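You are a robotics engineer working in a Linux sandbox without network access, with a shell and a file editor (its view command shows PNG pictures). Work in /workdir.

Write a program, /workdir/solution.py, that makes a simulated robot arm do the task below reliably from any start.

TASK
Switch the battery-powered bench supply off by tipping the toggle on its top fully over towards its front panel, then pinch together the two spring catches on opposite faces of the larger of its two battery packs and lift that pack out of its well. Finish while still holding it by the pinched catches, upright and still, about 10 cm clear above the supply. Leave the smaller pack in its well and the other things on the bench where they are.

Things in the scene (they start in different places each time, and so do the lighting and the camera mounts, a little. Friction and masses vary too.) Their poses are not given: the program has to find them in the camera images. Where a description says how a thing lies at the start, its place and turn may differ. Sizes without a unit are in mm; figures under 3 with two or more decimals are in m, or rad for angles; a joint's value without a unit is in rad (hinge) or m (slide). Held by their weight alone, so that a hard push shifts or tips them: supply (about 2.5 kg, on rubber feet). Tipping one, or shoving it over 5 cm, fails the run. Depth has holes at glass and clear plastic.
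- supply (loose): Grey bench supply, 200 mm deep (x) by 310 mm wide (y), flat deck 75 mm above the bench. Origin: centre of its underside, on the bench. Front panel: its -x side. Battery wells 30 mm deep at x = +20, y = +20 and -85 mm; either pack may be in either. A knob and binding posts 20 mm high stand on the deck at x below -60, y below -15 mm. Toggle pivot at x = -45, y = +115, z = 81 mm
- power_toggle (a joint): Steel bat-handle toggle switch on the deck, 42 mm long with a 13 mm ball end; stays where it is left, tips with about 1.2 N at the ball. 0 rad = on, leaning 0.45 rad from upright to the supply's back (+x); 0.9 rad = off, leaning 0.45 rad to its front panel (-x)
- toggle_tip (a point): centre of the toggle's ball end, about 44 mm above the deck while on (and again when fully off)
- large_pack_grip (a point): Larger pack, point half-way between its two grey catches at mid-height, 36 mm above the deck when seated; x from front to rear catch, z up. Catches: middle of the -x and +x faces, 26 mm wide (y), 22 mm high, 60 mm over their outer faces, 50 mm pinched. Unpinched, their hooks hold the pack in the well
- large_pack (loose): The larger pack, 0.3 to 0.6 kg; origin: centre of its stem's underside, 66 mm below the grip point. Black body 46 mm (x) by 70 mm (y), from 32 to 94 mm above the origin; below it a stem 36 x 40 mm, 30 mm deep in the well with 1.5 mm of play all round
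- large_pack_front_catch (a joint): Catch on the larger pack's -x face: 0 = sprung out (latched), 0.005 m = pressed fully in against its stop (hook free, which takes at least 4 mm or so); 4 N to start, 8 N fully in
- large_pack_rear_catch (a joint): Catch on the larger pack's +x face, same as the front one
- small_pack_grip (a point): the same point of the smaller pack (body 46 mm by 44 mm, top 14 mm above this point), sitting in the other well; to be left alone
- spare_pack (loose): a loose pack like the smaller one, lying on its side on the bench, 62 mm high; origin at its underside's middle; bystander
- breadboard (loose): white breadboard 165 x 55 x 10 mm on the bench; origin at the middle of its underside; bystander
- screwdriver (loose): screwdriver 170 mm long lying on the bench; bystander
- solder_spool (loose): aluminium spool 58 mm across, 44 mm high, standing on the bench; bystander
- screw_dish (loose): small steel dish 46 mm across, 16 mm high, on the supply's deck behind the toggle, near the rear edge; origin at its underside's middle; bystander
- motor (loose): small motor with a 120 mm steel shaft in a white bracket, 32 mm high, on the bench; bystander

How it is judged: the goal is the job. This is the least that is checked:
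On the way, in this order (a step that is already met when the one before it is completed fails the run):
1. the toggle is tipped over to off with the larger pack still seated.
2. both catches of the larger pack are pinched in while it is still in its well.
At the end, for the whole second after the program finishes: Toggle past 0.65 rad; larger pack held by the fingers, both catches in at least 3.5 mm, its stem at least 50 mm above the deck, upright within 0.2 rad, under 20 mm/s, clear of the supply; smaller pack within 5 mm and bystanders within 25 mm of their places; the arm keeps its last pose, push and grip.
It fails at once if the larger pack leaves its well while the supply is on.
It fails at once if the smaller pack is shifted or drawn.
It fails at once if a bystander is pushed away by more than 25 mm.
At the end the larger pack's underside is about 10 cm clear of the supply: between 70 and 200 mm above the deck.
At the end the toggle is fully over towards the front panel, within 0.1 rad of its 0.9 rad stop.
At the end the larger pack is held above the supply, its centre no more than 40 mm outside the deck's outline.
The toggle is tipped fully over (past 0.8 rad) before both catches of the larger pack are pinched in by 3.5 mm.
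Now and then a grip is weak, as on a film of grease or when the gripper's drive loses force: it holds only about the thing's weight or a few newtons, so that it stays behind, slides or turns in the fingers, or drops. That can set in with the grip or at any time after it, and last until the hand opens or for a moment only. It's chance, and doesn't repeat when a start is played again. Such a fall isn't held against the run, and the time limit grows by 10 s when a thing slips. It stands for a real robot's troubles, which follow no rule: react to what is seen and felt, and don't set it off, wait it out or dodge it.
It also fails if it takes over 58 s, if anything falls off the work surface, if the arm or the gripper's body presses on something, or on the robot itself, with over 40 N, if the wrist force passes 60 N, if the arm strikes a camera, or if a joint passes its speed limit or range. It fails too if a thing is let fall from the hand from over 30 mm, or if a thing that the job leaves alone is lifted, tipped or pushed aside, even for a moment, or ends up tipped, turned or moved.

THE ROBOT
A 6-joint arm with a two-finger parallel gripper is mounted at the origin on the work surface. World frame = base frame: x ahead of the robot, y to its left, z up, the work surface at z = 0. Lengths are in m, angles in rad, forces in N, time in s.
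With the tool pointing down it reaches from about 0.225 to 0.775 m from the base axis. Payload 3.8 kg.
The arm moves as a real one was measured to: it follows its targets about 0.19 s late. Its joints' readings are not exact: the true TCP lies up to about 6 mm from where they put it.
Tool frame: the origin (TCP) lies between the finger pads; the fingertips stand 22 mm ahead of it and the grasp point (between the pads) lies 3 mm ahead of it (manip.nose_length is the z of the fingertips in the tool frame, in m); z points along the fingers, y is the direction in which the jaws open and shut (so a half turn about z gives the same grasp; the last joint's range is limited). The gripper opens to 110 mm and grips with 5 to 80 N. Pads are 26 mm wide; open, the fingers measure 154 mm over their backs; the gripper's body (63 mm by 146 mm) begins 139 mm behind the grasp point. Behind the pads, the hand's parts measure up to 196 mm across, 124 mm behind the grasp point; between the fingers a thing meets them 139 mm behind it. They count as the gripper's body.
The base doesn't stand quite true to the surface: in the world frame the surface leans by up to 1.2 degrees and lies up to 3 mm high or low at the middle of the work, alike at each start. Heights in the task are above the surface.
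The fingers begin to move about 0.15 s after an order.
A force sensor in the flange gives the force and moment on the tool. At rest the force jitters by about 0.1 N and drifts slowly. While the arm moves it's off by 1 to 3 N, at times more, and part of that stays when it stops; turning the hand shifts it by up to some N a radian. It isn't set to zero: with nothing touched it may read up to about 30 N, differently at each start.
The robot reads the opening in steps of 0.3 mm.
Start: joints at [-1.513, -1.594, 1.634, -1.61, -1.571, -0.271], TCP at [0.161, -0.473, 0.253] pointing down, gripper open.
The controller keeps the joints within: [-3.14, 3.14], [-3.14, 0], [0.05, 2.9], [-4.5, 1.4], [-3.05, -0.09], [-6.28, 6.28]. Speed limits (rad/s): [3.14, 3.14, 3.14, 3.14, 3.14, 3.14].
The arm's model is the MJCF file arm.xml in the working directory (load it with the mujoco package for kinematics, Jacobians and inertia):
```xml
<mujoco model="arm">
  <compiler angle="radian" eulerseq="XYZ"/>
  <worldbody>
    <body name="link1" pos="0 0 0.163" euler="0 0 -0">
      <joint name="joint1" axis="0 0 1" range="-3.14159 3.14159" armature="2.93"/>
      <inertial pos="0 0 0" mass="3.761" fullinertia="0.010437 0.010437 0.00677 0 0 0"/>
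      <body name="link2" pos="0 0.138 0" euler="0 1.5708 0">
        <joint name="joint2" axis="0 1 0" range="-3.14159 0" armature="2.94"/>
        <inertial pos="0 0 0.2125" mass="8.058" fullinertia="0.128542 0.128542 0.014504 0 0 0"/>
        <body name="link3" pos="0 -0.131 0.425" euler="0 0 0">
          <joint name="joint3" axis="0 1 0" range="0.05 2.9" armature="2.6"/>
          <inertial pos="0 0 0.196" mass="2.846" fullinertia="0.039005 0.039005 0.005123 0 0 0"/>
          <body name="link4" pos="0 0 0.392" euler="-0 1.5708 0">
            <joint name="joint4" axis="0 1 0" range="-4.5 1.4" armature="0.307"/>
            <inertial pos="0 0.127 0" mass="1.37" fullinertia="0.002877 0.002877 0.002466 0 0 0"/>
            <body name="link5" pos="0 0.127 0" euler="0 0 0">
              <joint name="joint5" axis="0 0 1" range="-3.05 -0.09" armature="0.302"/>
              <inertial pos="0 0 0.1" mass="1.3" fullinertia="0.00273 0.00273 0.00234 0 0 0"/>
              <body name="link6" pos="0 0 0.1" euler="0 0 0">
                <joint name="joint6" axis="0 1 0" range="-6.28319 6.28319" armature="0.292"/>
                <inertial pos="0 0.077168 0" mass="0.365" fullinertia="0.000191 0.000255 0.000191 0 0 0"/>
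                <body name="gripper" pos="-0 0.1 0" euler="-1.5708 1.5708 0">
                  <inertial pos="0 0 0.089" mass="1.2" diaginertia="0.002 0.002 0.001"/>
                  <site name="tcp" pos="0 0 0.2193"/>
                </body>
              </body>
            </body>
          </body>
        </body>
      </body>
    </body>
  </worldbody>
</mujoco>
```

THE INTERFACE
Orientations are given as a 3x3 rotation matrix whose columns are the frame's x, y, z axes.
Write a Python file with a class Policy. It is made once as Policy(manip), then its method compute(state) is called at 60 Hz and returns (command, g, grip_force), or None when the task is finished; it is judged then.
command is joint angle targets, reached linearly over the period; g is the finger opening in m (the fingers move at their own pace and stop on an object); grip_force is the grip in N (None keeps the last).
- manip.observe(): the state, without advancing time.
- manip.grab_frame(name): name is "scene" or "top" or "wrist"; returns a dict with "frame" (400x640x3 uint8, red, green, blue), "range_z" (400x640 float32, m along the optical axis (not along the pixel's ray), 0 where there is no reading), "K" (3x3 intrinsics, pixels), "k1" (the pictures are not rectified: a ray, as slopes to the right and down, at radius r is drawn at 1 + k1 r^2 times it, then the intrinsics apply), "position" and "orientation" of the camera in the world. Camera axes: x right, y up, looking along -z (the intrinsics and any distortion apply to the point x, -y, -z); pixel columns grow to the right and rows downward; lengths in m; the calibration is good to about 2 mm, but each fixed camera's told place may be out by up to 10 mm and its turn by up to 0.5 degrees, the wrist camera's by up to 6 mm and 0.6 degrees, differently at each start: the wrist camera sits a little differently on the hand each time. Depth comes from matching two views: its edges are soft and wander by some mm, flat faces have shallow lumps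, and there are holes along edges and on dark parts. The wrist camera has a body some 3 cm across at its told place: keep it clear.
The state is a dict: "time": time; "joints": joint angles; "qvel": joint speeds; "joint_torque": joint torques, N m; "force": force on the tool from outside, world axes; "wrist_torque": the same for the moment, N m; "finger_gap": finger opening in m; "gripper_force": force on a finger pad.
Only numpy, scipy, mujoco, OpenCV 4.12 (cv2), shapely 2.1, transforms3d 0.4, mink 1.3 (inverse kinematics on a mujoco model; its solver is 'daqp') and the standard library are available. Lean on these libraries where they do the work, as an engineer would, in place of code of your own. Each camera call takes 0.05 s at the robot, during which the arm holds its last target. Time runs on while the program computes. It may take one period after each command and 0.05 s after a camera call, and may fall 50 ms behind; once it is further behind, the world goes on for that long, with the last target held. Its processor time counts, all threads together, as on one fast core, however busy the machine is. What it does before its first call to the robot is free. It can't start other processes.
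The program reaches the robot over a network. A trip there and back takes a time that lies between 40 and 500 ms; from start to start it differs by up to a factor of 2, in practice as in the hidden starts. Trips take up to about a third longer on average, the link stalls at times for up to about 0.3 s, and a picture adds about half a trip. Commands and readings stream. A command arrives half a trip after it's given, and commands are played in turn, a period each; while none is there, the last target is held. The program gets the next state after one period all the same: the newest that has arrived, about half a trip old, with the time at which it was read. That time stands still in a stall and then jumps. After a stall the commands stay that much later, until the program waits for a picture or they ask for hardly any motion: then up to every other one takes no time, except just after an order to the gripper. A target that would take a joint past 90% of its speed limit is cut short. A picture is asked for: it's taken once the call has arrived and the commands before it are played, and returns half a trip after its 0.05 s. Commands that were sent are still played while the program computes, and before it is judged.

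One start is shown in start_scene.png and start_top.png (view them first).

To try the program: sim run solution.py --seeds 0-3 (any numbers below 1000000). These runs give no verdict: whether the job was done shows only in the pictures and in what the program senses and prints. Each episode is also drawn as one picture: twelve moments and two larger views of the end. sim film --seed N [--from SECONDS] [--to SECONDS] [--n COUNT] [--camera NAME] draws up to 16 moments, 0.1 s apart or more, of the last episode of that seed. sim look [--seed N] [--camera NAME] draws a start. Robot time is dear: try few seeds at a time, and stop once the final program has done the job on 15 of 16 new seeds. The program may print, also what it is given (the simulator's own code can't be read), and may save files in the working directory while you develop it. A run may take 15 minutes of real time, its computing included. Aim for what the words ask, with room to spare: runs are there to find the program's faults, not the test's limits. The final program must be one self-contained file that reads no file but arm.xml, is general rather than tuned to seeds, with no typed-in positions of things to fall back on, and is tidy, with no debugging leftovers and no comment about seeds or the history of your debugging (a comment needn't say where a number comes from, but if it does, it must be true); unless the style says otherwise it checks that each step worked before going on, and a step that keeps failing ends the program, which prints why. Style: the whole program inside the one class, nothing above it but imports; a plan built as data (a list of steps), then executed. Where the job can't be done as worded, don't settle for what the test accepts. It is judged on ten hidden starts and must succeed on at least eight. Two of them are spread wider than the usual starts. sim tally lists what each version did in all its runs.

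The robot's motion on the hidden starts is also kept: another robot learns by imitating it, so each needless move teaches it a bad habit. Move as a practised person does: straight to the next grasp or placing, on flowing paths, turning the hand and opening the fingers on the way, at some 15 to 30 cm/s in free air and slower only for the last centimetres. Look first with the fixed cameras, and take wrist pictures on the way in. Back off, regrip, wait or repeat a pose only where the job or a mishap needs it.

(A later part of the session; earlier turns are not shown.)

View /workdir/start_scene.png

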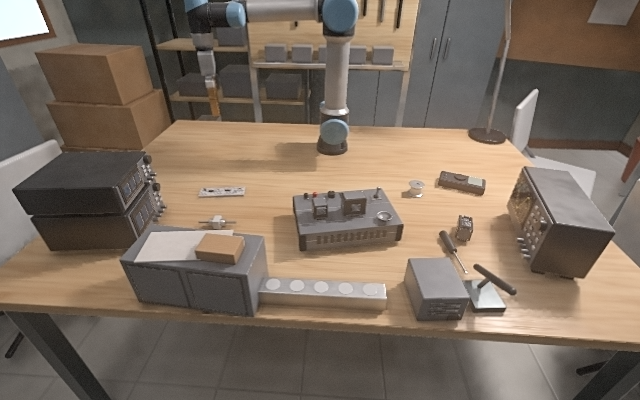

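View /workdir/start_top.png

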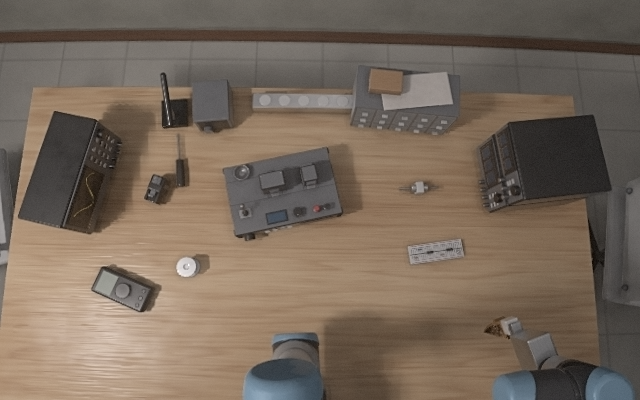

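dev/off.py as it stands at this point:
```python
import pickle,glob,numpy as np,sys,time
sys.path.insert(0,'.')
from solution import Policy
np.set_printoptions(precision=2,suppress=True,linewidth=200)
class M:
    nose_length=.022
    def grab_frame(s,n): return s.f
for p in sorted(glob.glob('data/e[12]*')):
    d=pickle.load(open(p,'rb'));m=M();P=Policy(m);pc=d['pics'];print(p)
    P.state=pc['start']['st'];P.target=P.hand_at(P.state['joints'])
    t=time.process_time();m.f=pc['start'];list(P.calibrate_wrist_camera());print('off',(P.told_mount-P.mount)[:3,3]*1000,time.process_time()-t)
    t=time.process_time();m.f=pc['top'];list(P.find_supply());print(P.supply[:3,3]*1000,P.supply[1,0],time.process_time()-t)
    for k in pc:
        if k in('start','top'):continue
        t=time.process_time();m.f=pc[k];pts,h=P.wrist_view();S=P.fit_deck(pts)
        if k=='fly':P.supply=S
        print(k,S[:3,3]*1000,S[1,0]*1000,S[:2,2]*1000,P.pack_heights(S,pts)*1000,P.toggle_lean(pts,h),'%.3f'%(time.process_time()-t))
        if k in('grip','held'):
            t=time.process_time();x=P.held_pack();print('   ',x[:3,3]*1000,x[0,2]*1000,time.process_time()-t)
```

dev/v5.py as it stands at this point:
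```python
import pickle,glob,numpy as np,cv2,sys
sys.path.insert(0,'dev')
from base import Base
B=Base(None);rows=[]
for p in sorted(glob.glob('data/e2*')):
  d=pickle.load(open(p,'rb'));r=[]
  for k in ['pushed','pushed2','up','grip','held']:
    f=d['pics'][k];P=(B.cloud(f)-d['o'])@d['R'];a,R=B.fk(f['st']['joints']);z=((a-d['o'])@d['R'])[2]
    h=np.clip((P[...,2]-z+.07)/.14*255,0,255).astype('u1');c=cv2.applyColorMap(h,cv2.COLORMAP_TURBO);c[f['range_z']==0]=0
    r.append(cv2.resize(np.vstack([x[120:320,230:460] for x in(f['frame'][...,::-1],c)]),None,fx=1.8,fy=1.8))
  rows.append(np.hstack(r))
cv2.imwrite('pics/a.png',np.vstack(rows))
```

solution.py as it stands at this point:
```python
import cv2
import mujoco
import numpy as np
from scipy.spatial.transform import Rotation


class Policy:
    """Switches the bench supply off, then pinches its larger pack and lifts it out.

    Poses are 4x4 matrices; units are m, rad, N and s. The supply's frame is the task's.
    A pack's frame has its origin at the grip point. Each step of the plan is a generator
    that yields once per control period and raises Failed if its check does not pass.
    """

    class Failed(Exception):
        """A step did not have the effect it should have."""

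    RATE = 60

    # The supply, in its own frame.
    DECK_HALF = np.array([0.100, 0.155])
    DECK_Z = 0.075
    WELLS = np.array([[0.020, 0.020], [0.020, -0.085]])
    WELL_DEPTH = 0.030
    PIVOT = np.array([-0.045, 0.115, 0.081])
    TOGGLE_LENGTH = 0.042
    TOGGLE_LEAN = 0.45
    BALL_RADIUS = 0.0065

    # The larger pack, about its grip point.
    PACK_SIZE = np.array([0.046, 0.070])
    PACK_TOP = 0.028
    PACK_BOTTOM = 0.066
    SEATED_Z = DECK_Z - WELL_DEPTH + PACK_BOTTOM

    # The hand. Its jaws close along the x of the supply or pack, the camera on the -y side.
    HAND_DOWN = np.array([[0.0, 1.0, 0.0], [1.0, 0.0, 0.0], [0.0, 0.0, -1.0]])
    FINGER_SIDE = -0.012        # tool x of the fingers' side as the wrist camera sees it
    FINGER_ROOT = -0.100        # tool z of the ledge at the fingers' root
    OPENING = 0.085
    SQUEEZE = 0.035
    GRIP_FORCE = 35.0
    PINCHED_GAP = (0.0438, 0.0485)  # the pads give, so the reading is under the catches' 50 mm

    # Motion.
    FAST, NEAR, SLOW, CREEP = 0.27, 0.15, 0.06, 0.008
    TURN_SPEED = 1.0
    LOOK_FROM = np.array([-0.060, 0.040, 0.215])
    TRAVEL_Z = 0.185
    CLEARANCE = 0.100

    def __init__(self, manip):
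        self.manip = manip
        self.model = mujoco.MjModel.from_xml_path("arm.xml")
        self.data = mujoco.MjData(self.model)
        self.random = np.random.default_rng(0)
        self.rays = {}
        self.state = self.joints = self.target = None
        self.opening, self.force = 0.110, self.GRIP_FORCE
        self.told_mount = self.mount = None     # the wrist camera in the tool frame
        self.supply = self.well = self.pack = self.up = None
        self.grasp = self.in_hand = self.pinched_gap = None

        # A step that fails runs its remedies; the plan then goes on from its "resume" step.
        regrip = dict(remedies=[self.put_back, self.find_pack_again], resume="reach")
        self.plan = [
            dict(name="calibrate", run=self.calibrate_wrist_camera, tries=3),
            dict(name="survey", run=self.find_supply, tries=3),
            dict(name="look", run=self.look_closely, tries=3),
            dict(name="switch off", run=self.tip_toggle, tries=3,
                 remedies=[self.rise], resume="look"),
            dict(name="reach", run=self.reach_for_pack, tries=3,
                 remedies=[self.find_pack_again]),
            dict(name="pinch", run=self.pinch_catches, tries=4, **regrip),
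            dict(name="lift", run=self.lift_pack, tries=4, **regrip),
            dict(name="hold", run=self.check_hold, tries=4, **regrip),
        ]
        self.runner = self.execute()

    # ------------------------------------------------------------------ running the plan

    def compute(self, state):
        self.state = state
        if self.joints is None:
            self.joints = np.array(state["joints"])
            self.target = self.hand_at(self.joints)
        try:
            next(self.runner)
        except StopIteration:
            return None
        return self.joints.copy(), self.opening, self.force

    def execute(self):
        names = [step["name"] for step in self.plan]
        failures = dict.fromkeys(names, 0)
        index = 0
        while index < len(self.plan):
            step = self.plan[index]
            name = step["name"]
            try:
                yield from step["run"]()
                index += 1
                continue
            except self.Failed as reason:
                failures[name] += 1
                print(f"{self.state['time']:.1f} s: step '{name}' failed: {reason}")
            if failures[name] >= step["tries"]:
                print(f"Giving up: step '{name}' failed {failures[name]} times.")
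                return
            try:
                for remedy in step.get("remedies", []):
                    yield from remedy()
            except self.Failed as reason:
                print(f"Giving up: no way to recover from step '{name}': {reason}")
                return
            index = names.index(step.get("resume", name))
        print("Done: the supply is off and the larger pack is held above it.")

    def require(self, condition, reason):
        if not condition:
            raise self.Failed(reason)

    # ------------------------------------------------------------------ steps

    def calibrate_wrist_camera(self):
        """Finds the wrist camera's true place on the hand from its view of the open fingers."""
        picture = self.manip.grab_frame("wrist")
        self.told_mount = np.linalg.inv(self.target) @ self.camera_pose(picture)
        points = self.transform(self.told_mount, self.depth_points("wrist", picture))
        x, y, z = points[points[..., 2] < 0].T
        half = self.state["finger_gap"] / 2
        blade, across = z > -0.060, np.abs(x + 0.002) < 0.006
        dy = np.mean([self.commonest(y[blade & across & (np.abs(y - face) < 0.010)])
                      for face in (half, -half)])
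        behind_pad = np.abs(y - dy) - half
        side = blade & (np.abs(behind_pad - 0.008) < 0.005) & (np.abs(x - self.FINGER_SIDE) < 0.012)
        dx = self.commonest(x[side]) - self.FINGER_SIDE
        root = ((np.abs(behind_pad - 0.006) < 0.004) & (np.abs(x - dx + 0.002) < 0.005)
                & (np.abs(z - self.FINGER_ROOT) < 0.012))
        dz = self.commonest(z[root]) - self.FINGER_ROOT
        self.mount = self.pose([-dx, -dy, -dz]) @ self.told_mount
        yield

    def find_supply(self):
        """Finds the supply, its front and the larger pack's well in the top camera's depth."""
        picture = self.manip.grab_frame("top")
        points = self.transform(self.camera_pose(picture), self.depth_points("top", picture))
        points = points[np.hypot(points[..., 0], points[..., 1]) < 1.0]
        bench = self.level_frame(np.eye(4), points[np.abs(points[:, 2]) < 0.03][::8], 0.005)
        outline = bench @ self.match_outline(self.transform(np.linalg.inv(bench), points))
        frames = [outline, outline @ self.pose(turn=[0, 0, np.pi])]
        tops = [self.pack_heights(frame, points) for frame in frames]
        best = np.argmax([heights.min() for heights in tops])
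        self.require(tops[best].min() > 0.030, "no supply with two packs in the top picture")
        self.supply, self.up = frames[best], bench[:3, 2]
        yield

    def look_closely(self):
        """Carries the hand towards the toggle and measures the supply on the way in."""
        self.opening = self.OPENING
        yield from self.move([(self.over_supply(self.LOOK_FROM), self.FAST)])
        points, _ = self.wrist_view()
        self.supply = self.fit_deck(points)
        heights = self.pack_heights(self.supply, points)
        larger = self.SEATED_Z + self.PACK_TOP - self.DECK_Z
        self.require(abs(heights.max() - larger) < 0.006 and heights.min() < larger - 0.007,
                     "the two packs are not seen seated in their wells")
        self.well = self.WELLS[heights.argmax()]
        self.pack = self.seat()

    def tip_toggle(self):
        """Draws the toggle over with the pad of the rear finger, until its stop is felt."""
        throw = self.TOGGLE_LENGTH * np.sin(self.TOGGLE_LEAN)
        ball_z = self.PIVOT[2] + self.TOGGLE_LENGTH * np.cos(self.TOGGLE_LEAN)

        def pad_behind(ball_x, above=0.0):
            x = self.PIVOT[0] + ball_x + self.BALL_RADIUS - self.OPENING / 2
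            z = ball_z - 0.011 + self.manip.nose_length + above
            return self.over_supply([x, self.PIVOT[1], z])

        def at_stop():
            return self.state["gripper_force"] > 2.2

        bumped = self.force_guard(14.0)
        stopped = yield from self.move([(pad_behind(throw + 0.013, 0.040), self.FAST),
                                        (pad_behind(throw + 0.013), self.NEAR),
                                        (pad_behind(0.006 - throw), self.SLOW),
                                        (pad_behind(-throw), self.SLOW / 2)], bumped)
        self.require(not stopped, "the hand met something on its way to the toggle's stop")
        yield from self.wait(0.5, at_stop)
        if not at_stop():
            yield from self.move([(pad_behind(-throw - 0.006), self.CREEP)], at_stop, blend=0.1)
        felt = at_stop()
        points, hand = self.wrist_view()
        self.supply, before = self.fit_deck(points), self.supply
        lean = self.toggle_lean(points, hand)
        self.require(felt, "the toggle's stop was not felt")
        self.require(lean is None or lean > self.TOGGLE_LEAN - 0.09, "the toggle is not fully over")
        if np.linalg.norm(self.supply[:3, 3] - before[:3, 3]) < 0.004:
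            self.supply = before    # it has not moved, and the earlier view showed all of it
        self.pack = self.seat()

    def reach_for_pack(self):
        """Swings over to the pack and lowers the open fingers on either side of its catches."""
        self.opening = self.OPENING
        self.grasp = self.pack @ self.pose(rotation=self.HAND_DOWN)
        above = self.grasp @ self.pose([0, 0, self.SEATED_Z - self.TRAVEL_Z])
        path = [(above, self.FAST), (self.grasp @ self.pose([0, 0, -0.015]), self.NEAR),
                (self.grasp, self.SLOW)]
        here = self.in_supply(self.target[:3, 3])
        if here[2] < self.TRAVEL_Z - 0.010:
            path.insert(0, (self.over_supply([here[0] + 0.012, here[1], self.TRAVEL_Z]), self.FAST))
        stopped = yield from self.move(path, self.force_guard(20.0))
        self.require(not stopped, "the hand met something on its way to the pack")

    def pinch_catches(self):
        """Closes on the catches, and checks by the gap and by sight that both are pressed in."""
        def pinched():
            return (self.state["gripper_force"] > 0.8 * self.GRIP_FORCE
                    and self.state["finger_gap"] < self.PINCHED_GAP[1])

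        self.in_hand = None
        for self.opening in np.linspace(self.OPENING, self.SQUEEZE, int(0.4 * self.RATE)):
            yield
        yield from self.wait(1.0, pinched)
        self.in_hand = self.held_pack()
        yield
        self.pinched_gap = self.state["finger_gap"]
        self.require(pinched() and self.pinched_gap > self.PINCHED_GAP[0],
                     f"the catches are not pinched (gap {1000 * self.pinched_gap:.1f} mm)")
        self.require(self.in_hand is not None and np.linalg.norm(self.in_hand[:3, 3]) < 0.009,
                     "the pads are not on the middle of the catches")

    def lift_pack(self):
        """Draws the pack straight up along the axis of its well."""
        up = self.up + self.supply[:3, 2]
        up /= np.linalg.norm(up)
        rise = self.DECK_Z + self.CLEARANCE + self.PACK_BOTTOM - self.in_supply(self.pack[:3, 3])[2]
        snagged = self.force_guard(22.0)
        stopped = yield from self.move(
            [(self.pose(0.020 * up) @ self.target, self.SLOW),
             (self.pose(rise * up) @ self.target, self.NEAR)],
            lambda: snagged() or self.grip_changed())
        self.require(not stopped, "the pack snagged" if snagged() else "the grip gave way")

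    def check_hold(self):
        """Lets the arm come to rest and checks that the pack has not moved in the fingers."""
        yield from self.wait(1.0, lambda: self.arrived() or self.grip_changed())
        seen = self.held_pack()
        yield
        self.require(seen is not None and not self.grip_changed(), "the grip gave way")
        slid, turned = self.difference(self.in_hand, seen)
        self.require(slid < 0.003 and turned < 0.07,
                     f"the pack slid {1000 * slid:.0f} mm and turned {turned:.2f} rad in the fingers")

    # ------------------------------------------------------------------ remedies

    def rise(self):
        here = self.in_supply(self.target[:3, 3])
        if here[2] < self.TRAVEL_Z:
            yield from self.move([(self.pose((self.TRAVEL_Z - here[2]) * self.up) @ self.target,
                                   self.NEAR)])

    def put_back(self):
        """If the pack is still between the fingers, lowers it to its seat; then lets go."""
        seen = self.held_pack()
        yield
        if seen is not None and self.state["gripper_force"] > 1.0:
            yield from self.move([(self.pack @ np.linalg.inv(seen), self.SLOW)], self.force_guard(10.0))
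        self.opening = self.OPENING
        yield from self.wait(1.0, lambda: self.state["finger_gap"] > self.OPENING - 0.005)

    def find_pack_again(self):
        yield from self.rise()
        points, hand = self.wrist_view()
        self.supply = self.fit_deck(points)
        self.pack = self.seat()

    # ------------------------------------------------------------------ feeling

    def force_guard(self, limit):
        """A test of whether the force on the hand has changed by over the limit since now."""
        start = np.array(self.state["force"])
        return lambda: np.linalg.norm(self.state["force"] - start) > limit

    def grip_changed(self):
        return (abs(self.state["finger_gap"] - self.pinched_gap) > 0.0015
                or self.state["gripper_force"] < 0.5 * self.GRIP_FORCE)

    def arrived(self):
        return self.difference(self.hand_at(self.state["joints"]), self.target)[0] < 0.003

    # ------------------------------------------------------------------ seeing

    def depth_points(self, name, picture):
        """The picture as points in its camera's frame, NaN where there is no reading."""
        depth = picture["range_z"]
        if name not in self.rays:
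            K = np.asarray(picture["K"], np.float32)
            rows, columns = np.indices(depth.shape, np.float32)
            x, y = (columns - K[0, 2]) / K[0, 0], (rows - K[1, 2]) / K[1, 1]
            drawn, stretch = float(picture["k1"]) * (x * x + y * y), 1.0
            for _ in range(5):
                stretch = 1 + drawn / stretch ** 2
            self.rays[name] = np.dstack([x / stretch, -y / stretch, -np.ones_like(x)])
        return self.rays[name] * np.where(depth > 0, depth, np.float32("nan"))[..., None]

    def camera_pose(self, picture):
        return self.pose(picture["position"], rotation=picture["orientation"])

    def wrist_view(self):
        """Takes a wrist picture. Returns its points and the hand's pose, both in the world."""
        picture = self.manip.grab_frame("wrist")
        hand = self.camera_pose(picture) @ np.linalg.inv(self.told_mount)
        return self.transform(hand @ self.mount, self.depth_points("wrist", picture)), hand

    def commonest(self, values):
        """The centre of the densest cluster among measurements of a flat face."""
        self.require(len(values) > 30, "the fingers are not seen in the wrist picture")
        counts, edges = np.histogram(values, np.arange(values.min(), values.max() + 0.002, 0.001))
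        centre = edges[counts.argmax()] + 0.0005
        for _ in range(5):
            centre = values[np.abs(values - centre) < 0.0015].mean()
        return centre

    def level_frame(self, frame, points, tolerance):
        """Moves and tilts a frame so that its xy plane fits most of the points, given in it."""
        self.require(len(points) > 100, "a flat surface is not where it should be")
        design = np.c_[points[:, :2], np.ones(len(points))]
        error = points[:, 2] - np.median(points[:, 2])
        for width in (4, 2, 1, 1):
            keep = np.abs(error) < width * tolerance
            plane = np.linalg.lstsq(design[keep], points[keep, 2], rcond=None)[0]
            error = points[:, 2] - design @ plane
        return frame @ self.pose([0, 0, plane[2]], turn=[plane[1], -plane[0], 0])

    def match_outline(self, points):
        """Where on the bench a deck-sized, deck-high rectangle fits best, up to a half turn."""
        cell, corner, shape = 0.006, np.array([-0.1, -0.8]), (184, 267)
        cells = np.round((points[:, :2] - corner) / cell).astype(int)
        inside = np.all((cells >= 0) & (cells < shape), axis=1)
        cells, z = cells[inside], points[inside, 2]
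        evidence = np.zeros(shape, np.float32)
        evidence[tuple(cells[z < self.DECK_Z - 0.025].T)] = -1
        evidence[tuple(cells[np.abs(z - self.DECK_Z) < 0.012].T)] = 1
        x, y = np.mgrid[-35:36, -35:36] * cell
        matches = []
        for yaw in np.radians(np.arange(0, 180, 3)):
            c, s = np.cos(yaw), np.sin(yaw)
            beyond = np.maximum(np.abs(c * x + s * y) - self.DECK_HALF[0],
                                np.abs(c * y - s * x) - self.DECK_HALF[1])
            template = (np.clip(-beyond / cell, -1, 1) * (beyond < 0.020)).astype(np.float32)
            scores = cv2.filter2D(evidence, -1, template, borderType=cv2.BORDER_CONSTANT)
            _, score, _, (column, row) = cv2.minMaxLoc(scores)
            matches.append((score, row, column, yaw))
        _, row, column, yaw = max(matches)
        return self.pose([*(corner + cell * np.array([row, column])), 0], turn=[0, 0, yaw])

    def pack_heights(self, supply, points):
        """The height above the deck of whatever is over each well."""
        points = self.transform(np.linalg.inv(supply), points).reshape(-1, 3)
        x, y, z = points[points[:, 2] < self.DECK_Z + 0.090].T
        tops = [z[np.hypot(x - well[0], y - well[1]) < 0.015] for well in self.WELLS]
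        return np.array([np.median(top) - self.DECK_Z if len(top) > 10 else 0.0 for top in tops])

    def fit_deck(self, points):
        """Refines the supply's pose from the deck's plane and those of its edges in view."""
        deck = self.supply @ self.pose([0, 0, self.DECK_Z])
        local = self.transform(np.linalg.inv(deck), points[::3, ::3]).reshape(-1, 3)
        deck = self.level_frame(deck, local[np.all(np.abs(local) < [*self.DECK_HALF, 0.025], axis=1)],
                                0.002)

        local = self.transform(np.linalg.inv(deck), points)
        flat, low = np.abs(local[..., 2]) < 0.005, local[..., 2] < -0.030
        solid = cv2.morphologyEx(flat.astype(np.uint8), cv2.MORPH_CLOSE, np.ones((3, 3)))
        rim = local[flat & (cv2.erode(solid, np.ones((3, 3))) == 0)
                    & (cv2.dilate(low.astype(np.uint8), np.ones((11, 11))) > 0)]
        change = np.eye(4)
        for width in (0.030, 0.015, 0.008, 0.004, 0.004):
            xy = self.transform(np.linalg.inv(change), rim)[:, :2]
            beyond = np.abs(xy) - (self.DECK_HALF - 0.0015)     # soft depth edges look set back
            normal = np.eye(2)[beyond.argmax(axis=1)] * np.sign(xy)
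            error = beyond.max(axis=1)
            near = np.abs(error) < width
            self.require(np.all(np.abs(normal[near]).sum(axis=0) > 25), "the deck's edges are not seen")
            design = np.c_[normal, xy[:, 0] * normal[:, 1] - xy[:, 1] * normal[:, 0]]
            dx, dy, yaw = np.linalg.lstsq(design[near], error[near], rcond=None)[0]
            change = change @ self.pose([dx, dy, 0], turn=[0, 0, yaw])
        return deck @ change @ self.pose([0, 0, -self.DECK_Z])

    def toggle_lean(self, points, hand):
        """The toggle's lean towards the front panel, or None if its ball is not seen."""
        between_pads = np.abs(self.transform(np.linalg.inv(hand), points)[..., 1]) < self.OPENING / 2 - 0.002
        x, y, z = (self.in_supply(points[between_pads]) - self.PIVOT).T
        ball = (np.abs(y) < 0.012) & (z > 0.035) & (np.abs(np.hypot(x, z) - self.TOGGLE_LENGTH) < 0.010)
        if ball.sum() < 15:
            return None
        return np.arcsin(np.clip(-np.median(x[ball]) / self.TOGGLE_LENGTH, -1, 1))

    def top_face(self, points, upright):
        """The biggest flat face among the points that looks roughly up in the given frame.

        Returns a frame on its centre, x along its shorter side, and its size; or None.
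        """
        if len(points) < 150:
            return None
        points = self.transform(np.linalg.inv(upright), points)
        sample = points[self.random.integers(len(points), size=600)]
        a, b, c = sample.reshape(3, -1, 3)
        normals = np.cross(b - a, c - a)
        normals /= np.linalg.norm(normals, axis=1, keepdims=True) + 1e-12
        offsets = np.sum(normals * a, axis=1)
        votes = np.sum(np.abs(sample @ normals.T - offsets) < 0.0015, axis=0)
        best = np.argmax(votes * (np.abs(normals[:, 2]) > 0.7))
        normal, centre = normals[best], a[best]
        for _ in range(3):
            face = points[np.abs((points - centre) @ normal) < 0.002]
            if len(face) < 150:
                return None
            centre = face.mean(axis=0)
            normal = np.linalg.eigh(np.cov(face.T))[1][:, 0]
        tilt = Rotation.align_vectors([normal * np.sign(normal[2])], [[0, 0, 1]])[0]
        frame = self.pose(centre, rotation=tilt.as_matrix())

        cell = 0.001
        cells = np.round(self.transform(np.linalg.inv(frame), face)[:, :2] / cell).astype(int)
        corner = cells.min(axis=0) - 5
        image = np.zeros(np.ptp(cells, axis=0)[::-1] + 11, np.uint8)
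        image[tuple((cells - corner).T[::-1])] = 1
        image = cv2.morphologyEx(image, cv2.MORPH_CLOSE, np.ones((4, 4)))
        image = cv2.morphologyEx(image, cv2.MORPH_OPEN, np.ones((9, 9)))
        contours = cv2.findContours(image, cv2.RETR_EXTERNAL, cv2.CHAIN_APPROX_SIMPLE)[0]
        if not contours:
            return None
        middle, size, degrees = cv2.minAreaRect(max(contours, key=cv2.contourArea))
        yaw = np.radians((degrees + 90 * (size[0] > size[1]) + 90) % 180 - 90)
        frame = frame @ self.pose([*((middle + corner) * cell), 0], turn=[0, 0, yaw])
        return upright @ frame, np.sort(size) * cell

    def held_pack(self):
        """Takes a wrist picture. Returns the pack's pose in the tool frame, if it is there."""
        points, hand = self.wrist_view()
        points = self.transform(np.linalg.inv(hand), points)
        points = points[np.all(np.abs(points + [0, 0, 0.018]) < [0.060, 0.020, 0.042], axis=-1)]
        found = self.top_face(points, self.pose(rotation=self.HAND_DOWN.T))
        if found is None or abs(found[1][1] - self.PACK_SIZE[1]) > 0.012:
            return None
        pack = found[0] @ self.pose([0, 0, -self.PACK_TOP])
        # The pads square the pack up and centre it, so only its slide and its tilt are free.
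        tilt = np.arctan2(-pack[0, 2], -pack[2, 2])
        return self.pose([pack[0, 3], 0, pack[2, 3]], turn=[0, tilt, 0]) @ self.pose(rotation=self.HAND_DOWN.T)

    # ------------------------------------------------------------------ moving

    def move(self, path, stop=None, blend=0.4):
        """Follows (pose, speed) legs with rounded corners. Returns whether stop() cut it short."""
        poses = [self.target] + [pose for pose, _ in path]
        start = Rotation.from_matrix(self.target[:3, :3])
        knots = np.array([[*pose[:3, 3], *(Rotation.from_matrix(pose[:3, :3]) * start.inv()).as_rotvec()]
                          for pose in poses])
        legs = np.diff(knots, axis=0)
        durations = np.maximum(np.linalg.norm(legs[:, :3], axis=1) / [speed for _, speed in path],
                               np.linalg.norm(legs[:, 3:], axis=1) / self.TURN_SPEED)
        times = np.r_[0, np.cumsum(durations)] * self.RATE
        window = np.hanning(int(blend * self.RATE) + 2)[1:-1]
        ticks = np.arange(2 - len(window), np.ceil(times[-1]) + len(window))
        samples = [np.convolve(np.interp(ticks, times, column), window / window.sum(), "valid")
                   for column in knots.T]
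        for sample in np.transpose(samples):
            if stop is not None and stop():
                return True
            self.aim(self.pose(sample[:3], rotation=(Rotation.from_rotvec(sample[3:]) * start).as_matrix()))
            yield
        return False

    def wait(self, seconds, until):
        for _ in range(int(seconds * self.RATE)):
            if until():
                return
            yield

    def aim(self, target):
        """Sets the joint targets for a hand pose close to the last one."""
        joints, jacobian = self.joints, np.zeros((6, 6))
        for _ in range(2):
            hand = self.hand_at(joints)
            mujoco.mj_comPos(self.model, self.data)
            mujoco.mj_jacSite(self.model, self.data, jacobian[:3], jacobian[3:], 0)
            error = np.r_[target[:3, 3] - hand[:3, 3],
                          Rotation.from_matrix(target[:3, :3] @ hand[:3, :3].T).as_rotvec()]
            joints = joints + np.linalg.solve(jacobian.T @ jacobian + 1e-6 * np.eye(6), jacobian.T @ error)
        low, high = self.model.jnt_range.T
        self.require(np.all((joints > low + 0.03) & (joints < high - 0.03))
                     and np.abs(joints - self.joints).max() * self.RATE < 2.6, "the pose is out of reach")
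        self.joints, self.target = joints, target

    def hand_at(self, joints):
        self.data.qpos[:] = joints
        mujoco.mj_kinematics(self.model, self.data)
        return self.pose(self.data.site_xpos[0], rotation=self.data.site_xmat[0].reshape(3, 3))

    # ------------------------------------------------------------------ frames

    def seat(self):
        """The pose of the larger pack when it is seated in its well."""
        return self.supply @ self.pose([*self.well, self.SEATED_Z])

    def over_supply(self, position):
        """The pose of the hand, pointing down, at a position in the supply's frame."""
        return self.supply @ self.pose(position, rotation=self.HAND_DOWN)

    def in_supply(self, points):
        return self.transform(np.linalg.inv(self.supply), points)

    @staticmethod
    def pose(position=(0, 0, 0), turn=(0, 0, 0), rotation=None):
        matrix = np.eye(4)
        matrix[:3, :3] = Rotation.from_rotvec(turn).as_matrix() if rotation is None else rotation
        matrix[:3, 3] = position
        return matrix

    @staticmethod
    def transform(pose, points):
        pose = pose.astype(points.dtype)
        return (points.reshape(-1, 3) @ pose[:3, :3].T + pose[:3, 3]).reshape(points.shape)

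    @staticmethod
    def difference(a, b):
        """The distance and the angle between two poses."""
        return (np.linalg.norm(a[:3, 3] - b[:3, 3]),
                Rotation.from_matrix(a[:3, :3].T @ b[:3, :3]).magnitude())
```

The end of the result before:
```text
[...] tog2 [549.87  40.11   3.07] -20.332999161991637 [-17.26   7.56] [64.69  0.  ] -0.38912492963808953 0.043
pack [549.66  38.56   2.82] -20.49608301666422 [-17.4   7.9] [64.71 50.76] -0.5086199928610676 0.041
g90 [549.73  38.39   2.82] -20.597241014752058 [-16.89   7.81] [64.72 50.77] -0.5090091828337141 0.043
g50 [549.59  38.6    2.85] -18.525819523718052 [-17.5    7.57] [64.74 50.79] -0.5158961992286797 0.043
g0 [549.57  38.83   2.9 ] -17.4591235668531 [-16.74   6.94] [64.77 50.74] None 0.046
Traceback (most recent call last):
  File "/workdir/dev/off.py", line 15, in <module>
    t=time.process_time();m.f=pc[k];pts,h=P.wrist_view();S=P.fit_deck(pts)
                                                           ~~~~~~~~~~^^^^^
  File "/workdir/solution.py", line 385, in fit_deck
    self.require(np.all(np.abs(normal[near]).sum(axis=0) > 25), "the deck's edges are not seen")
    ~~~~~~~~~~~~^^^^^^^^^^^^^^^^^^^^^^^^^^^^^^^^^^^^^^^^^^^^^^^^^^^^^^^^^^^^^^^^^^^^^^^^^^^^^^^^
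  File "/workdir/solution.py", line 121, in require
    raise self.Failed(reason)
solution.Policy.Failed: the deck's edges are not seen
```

```bash
cd /workdir; sed -i "s/if k in('start','top'):continue/if k in('start','top','g90','g50','g0','pack2','fly2'):continue/; s/S=P.fit_deck(pts)/S=P.fit_deck(pts) if k!='grip' else S/" dev/off.py; OMP_NUM_THREADS=1 python dev/off.py;  OMP_NUM_THREADS=1 python -m cProfile -s tottime dev/off.py | grep -A14 tottime
```

```text
data/e1_539_46.pkl
off [-0.52  1.01  3.68] 0.086003457
[541.98  46.01  -2.98] 2.7087173729560357e-05 1.165640726
fly [549.38  39.69   3.24] -20.64622146373492 [-18.06   8.26] [64.59 50.66] -0.381963218868932 0.068
tog [550.17  39.95   3.18] -20.54979773754514 [-17.53   7.25] [64.72  0.  ] -0.4088775046145473 0.065
tog2 [549.87  40.11   3.07] -20.332999161991637 [-17.26   7.56] [64.69  0.  ] -0.38912492963808953 0.062
pack [549.66  38.56   2.82] -20.49608301666422 [-17.4   7.9] [64.71 50.76] -0.5086199928610676 0.067
data/e1_601_-74.pkl
off [ 4.56 -0.65 -1.94] 0.027549132999999948
[601.97 -73.98   5.54] -0.30898771698014543 1.1767280109999998
fly [600.01 -81.21   3.78] -284.7852967758253 [-23.15  11.38] [50.86 65.14] -0.3330303469529329 0.052
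tog [600.78 -80.59   3.96] -281.2970587698105 [-23.35  11.18] [51.15  0.  ] -0.35535960479763773 0.054
tog2 [600.26 -79.76   4.13] -285.98825000994316 [-22.96  11.61] [51.08  0.  ] -0.34863787589586726 0.059
pack [598.55 -82.47   2.72] -285.58579640068 [-21.93  12.06] [51.02 65.06] None 0.048
data/e1_612_-62.pkl
off [ 0.87  0.9  -2.93] 0.01714990400000005
[613.97 -61.96   5.92] 6.152399818072989e-05 1.1549462220000004
fly [614.68 -64.2    4.03] 46.369570021487746 [-18.46   8.94] [51.05 65.05] -0.36035503751127085 0.071
tog [615.03 -63.14   4.23] 49.35672160310453 [-19.51   8.86] [50.93  0.  ] -0.3676324572245478 0.062
tog2 [614.77 -63.1    4.31] 46.564004989263815 [-19.32   8.85] [50.99  0.  ] -0.35494563029579146 0.074
pack [614.02 -65.44   3.47] 48.02144658518068 [-17.09   8.82] [50.91 65.09] None 0.076
data/e2_549_39.pkl
off [-0.52  1.01  3.68] 0.07144726100000032
[541.98  46.01  -2.98] 2.7087173729560357e-05 1.1349392600000003
fly [549.35  39.7    3.24] -22.545506523746248 [-17.29   7.77] [64.55 50.67] -0.3737638964592599 0.070
pushed [549.4   40.69   3.11] -18.5513469807579 [-17.02   7.38] [64.72  0.  ] 0.4322152802752641 0.071
pushed2 [549.36  40.17   3.07] -19.5311781150358 [-16.46   7.81] [64.67  0.  ] 0.38627606832000627 0.072
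up [549.91  40.31   3.27] -22.854687171813296 [-17.09   7.46] [64.81  0.  ] 0.40626677529037464 0.060
pack [549.48  38.78   2.87] -20.17196903267687 [-17.12   7.88] [64.68 50.72] None 0.066
grip [549.48  38.78   2.87] -20.17196903267687 [-17.12   7.88] [64.35 50.48] None 0.034
    [0.24 0.   3.36] -5.230048441341189 0.06324715700000016
held [549.71  38.97   3.19] -15.654796001433546 [-16.75   7.07] [-29.24  50.75] None 0.046
    [-0.56  0.    3.43] -6.9995164593308905 0.08767319300000054
data/e2_615_-64.pkl
off [ 0.87  0.9  -2.93] 0.0398339140000008
[613.97 -61.96   5.92] 6.152399818072989e-05 1.0879717899999992
fly [614.68 -64.27   4.04] 47.92625497717494 [-19.39   9.02] [50.99 65.03] -0.3425577408538711 0.052
pushed [614.14 -62.74   4.4 ] 48.45319132825 [-19.02   8.74] [50.99  0.  ] 0.45431713352720043 0.054
pushed2 [614.05 -62.53   4.36] 47.788400735695646 [-18.57   9.06] [51.04  0.  ] 0.41249341781658955 0.050
up [614.53 -63.14   4.4 ] 45.34984874319771 [-18.75   8.94] [51.  0.] 0.4181740493127066 0.050
pack [614.   -64.54   3.4 ] 47.57248283498448 [-17.82   9.23] [50.91 65.04] None 0.046
grip [614.   -64.54   3.4 ] 47.57248283498448 [-17.82   9.23] [51.18 65.08] None 0.033
    [0.32 0.   2.92] -3.9541711829790827 0.12107782200000017
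held [614.36 -65.25   3.41] 47.50321027534832 [-17.9    9.48] [  0.   -29.17] None 0.047
    [0.35 0.   3.  ] -4.738475852773109 0.030580493999998737
   ncalls  tottime  percall  cumtime  percall filename:lineno(function)
      300    4.946    0.016    4.946    0.016 {filter2D}
      313    0.662    0.002    0.673    0.002 solution.py:522(transform)
       36    0.432    0.012    0.592    0.016 solution.py:359(pack_heights)
       40    0.171    0.004    0.193    0.005 solution.py:295(depth_points)
        4    0.158    0.039    0.238    0.060 solution.py:440(held_pack)
        5    0.145    0.029    5.152    1.030 solution.py:337(match_outline)
       26    0.102    0.004    0.247    0.010 solution.py:391(toggle_lean)
       24    0.081    0.003    0.369    0.015 solution.py:366(fit_deck)
    73/37    0.080    0.001    0.552    0.015 {built-in method _imp.exec_dynamic}
    73/70    0.068    0.001    0.075    0.001 {built-in method _imp.create_dynamic}
     1055    0.066    0.000    0.066    0.000 {method 'reduce' of 'numpy.ufunc' objects}
      369    0.063    0.000    0.063    0.000 {built-in method marshal.loads}
       10    0.056    0.006    5.504    0.550 solution.py:144(find_supply)
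      236    0.049    0.000    0.058    0.000 _linalg.py:2442(lstsq)
```

```bash
cd /workdir; python - <<'E'
s=open('solution.py').read()
a=s.index('    def match_outline');b=s.index('    def pack_heights')
s=s[:a]+'''    def outline_templates(self):
        """For each yaw, the spectrum of a map that is +1 on a deck and -1 in a band around it."""
        x, y = np.meshgrid(*(fft.fftfreq(n) * n * self.MAP_CELL for n in self.MAP_SHAPE), indexing="ij")
        templates = []
        for yaw in np.radians(np.arange(0, 180, 3)):
            c, s = np.cos(yaw), np.sin(yaw)
            beyond = np.maximum(np.abs(c * x + s * y) - self.DECK_HALF[0],
                                np.abs(c * y - s * x) - self.DECK_HALF[1])
            template = np.clip(-beyond / self.MAP_CELL, -1, 1) * (beyond < 0.020)
            templates.append((yaw, fft.rfft2(template.astype(np.float32))))
        return templates

    def match_outline(self, points):
        """Where on the bench a deck-sized, deck-high rectangle fits best, up to a half turn."""
        cells = np.round((points[:, :2] - self.MAP_CORNER) / self.MAP_CELL).astype(int)
        inside = np.all((cells >= 0) & (cells < self.MAP_SHAPE), axis=1)
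        cells, z = cells[inside], points[inside, 2]
        evidence = np.zeros(self.MAP_SHAPE, np.float32)
        evidence[tuple(cells[z < self.DECK_Z - 0.025].T)] = -1
        evidence[tuple(cells[np.abs(z - self.DECK_Z) < 0.012].T)] = 1
        spectrum = fft.rfft2(evidence)
        matches = []
        for yaw, template in self.templates:
            _, score, _, (column, row) = cv2.minMaxLoc(fft.irfft2(spectrum * template))
            matches.append((score, row, column, yaw))
        _, *cell, yaw = max(matches)
        return self.pose([*(self.MAP_CORNER + self.MAP_CELL * np.array(cell)), 0], turn=[0, 0, yaw])

'''+s[b:]
s=s.replace("from scipy.spatial","from scipy import fft\nfrom scipy.spatial")
s=s.replace("    # Motion.\n","    # The height map of the bench in which the supply is sought.\n    MAP_CELL, MAP_CORNER, MAP_SHAPE = 0.006, np.array([-0.1, -0.8]), (192, 270)\n\n    # Motion.\n")
s=s.replace("        self.rays = {}\n","        self.rays, self.templates = {}, self.outline_templates()\n")
a=s.index('    def toggle_lean');b=s.index('    def top_face')
s=s[:a]+'''    def toggle_lean(self, points, hand):
        """The toggle's lean towards the front panel, or None if its ball is not seen."""
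        across = self.transform(np.linalg.inv(hand), points)[..., 1]
        points = self.in_supply(points[np.abs(across) < self.OPENING / 2 - 0.002]) - self.PIVOT
        x, y, z = points.T
        ball = points[(np.abs(y) < 0.012) & (z > 0.040) & (np.hypot(x, z) < self.TOGGLE_LENGTH + 0.010)]
        if len(ball) < 15:
            return None
        cap = np.median(ball, axis=0)
        sight = cap + self.PIVOT - self.in_supply((hand @ self.mount)[:3, 3])
        centre = cap + 0.8 * self.BALL_RADIUS * sight / np.linalg.norm(sight)
        return np.arctan2(-centre[0], centre[2])

'''+s[b:]
s=s.replace('''        points = self.transform(np.linalg.inv(supply), points).reshape(-1, 3)
''','''        points = self.transform(np.linalg.inv(supply), points.reshape(-1, 3)[::3])
''')
s=s.replace('''        pose = pose.astype(points.dtype)
        return (points.reshape(-1, 3) @ pose[:3, :3].T + pose[:3, 3]).reshape(points.shape)
''','''        if points.size == 0:
            return points
        return cv2.transform(points.reshape(1, -1, 3), pose[:3]).reshape(points.shape)
''')
open('solution.py','w').write(s)
E
OMP_NUM_THREADS=1 python dev/off.py | grep -v '^pack\|^held'; wc -l solution.py
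```

```text
data/e1_539_46.pkl
off [-0.52  1.01  3.68] 0.019744085000000022
[541.98  46.01  -2.98] 2.7087179507440664e-05 0.07122848999999998
fly [549.38  39.69   3.24] -20.64623409531236 [-18.06   8.26] [64.57 50.64] -0.40239188015838123 0.021
tog [550.17  39.95   3.18] -20.5497525203582 [-17.53   7.25] [64.68  0.  ] -0.43959609357054946 0.021
tog2 [549.87  40.11   3.07] -20.333020216593262 [-17.26   7.56] [64.74  0.  ] -0.40949387967540296 0.022
data/e1_601_-74.pkl
off [ 4.56 -0.65 -1.94] 0.018109487000000035
[601.97 -73.98   5.54] -0.3089877169789354 0.07200442399999996
fly [600.01 -81.21   3.78] -284.7852890055532 [-23.15  11.38] [50.81 65.09] -0.33729277794683465 0.023
tog [600.78 -80.59   3.96] -281.2970576973745 [-23.35  11.18] [51.11  0.  ] -0.3531637021018786 0.022
tog2 [600.26 -79.76   4.13] -285.9882612943221 [-22.96  11.61] [51.08  0.  ] -0.3451887751368312 0.027
data/e1_612_-62.pkl
off [ 0.87  0.9  -2.93] 0.012880348999999791
[613.97 -61.96   5.92] 6.152399678574772e-05 0.0795088450000001
fly [614.68 -64.2    4.03] 46.36953596999022 [-18.46   8.94] [51.03 65.07] -0.3638224477339223 0.024
tog [615.03 -63.14   4.23] 49.356743848737466 [-19.51   8.86] [50.94  0.  ] -0.38913199586244707 0.022
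tog2 [614.77 -63.1    4.31] 46.56399087211588 [-19.32   8.85] [51.02  0.  ] -0.35701284126786137 0.022
data/e2_549_39.pkl
off [-0.52  1.01  3.68] 0.013728234999999867
[541.98  46.01  -2.98] 2.7087179507440664e-05 0.08247953299999988
fly [549.35  39.7    3.24] -22.545504388904185 [-17.29   7.77] [64.51 50.71] -0.393499327286614 0.026
pushed [549.4   40.69   3.11] -18.55134745708604 [-17.02   7.38] [64.74  0.  ] 0.42901765533941777 0.025
pushed2 [549.36  40.17   3.07] -19.53116059192543 [-16.46   7.81] [64.69  0.  ] 0.4071443507955659 0.024
up [549.91  40.31   3.27] -22.854661578062252 [-17.09   7.46] [64.85  0.  ] 0.41659773780086445 0.026
grip [549.48  38.78   2.87] -20.1719643113325 [-17.12   7.88] [64.37 50.48] None 0.013
    [0.24 0.   3.36] -5.230051524625058 0.0857132079999996
    [-0.56  0.    3.43] -6.999505225475289 0.02024899999999974
data/e2_615_-64.pkl
off [ 0.87  0.9  -2.93] 0.024674662999999875
[613.97 -61.96   5.92] 6.152399678574772e-05 0.1766008910000001
fly [614.68 -64.27   4.04] 47.92626469880378 [-19.39   9.02] [50.92 65.08] -0.35624631862248 0.028
pushed [614.14 -62.74   4.4 ] 48.45317585224641 [-19.02   8.74] [50.99  0.  ] 0.4447010601460426 0.026
pushed2 [614.05 -62.53   4.36] 47.78841899020664 [-18.57   9.06] [51.01  0.  ] 0.42372620169923686 0.029
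up [614.53 -63.14   4.4 ] 45.34984273470056 [-18.75   8.94] [51.04  0.  ] 0.4185637083178636 0.027
grip [614.   -64.54   3.4 ] 47.5724797065578 [-17.82   9.23] [51.09 65.06] None 0.015
    [0.32 0.   2.92] -3.954172828877823 0.09640533599999968
    [0.35 0.   3.  ] -4.738476089186933 0.019605442999999667
546 solution.py
```

```bash
cd /workdir; sed -i 's/lean > self.TOGGLE_LEAN - 0.09/lean > self.TOGGLE_LEAN - 0.12/' solution.py
cat > dev/ball.py <<'E'
import pickle,glob,numpy as np,sys,cv2
sys.path.insert(0,'.')
from solution import Policy
class M:
    nose_length=.022
    def grab_frame(s,n): return s.f
rows=[]
for p in sorted(glob.glob('data/e2*')):
    d=pickle.load(open(p,'rb'));m=M();P=Policy(m);pc=d['pics'];r=[]
    P.state=pc['start']['st'];P.target=P.hand_at(P.state['joints'])
    m.f=pc['start'];list(P.calibrate_wrist_camera());m.f=pc['top'];list(P.find_supply())
    for k in ['fly','pushed','pushed2','up']:
        f=m.f=pc[k];pts,h=P.wrist_view();P.supply=S=P.fit_deck(pts);C=np.linalg.inv(h@P.mount)@S
        im=cv2.resize(f['frame'][...,::-1],None,fx=8,fy=8,interpolation=cv2.INTER_CUBIC)
        def pr(x):
            c=C@np.r_[x,1];a=np.array([c[0],-c[1]])/-c[2];a*=1+f['k1']*a@a;return ((a*f['K'][0,0]+f['K'][:2,2]+.5)*8).astype(int),int(8*312*.0065/-c[2])
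        for l in(-.45,.45):
            u,rad=pr(P.PIVOT+.042*np.array([-np.sin(l),0,np.cos(l)]));cv2.circle(im,u,rad,(0,0,255),1)
        u,_=pr(P.PIVOT);cv2.circle(im,u,4,(0,255,0),-1);r.append(im[u[1]-130:u[1]+300,u[0]-250:u[0]+250])
    rows.append(np.hstack(r))
cv2.imwrite('pics/a.png',np.vstack(rows))
E
python dev/ball.py
cat > dev/wrap.txt <<'E'

import pickle, os
_P=Policy
class Policy(_P):
    TAG='r'
    def __init__(s,manip):
        s.log=[];s.pics=[]
        class M:
            nose_length=manip.nose_length
            def grab_frame(_,n):
                f=manip.grab_frame(n);s.pics.append((s.state['time'],n,f));return f
        super().__init__(M())
    def toggle_lean(s,*a):
        r=super().toggle_lean(*a);print('lean',r,'t',s.state['time']);return r
    def held_pack(s):
        r=super().held_pack();print('held',None if r is None else (np.round(r[:3,3]*1000,1),round(r[0,2],3)),'gap',round(s.state['finger_gap']*1000,1),'t',s.state['time']);return r
    def inject(s,r): return r
    def compute(s,st):
        r=super().compute(st)
        s.log.append(np.r_[st['time'],s.hand_at(st['joints'])[:3,3],s.target[:3,3],st['force'],st['finger_gap'],st['gripper_force'],s.opening])
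        if r is None:
            S=s.supply;n=f'/workdir/data/{s.TAG}_{S[0,3]*1000:.0f}_{S[1,3]*1000:.0f}.pkl';print(n,'yaw %.2f'%np.arctan2(S[1,0],S[0,0]),s.well)
            pickle.dump(dict(pics=s.pics,log=np.array(s.log),o=S[:3,3],R=S[:3,:3],S=S,well=s.well,mount=s.mount,told=s.told_mount),open(n,'wb'))
            return None
        return s.inject(r)
E
cat solution.py dev/wrap.txt > dev/logged.py; sim run dev/logged.py --seeds 10-13
```

View /workdir/pics/a.png

```text
seed 10: ran (11.56 s)
  peaks (forces smoothed over 0.04 s; joint_speed as a share of its limit): {'wrist_N': 5.65, 'joint_speed': 0.29}
  printed:
    lean 0.44920479458414764 t 5.15
    held (array([-0.6,  0. ,  0.8]), np.float64(-0.004)) gap 45.3 t 8.0833
    held (array([-0.1,  0. ,  0.9]), np.float64(-0.005)) gap 45.3 t 9.975
    Done: the supply is off and the larger pack is held above it.
    /workdir/data/r_559_-136.pkl yaw -0.21 [ 0.02  -0.085]
seed 11: ran (11.85 s)
  peaks (forces smoothed over 0.04 s; joint_speed as a share of its limit): {'wrist_N': 8.96, 'joint_speed': 0.32}
  printed:
    lean 0.4263454787056001 t 5.65
    held (array([ 0. ,  0. , -0.5]), np.float64(-0.003)) gap 45.3 t 8.2833
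    held (array([ 0. ,  0. , -0.4]), np.float64(-0.005)) gap 45.3 t 10.2
    Done: the supply is off and the larger pack is held above it.
    /workdir/data/r_531_94.pkl yaw -0.29 [0.02 0.02]
seed 12: ran (11.82 s)
  peaks (forces smoothed over 0.04 s; joint_speed as a share of its limit): {'wrist_N': 9.44, 'joint_speed': 0.3}
  printed:
    lean 0.4628485484042427 t 5.85
    held (array([ 0.2,  0. , -0.2]), np.float64(-0.006)) gap 45.3 t 8.4333
    held (array([-0.2,  0. , -0.2]), np.float64(-0.006)) gap 45.3 t 10.2583
    Done: the supply is off and the larger pack is held above it.
    /workdir/data/r_462_58.pkl yaw 0.16 [0.02 0.02]
seed 13: ran (12.25 s)
  peaks (forces smoothed over 0.04 s; joint_speed as a share of its limit): {'wrist_N': 7.94, 'joint_speed': 0.31}
  printed:
    lean 0.4443016715084103 t 5.575
    held (array([1. , 0. , 0.4]), np.float64(-0.005)) gap 45.3 t 8.6083
    held (array([0.6, 0. , 0.5]), np.float64(-0.003)) gap 45.3 t 10.5917
    Done: the supply is off and the larger pack is held above it.
    /workdir/data/r_501_76.pkl yaw -0.15 [ 0.02  -0.085]
seed 10 drawn, picture: /workdir/pics/film_15_10.png
seed 11 drawn, picture: /workdir/pics/film_15_11.png
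seed 12 drawn, picture: /workdir/pics/film_15_12.png
seed 13 drawn, picture: /workdir/pics/film_15_13.png
4 run
```

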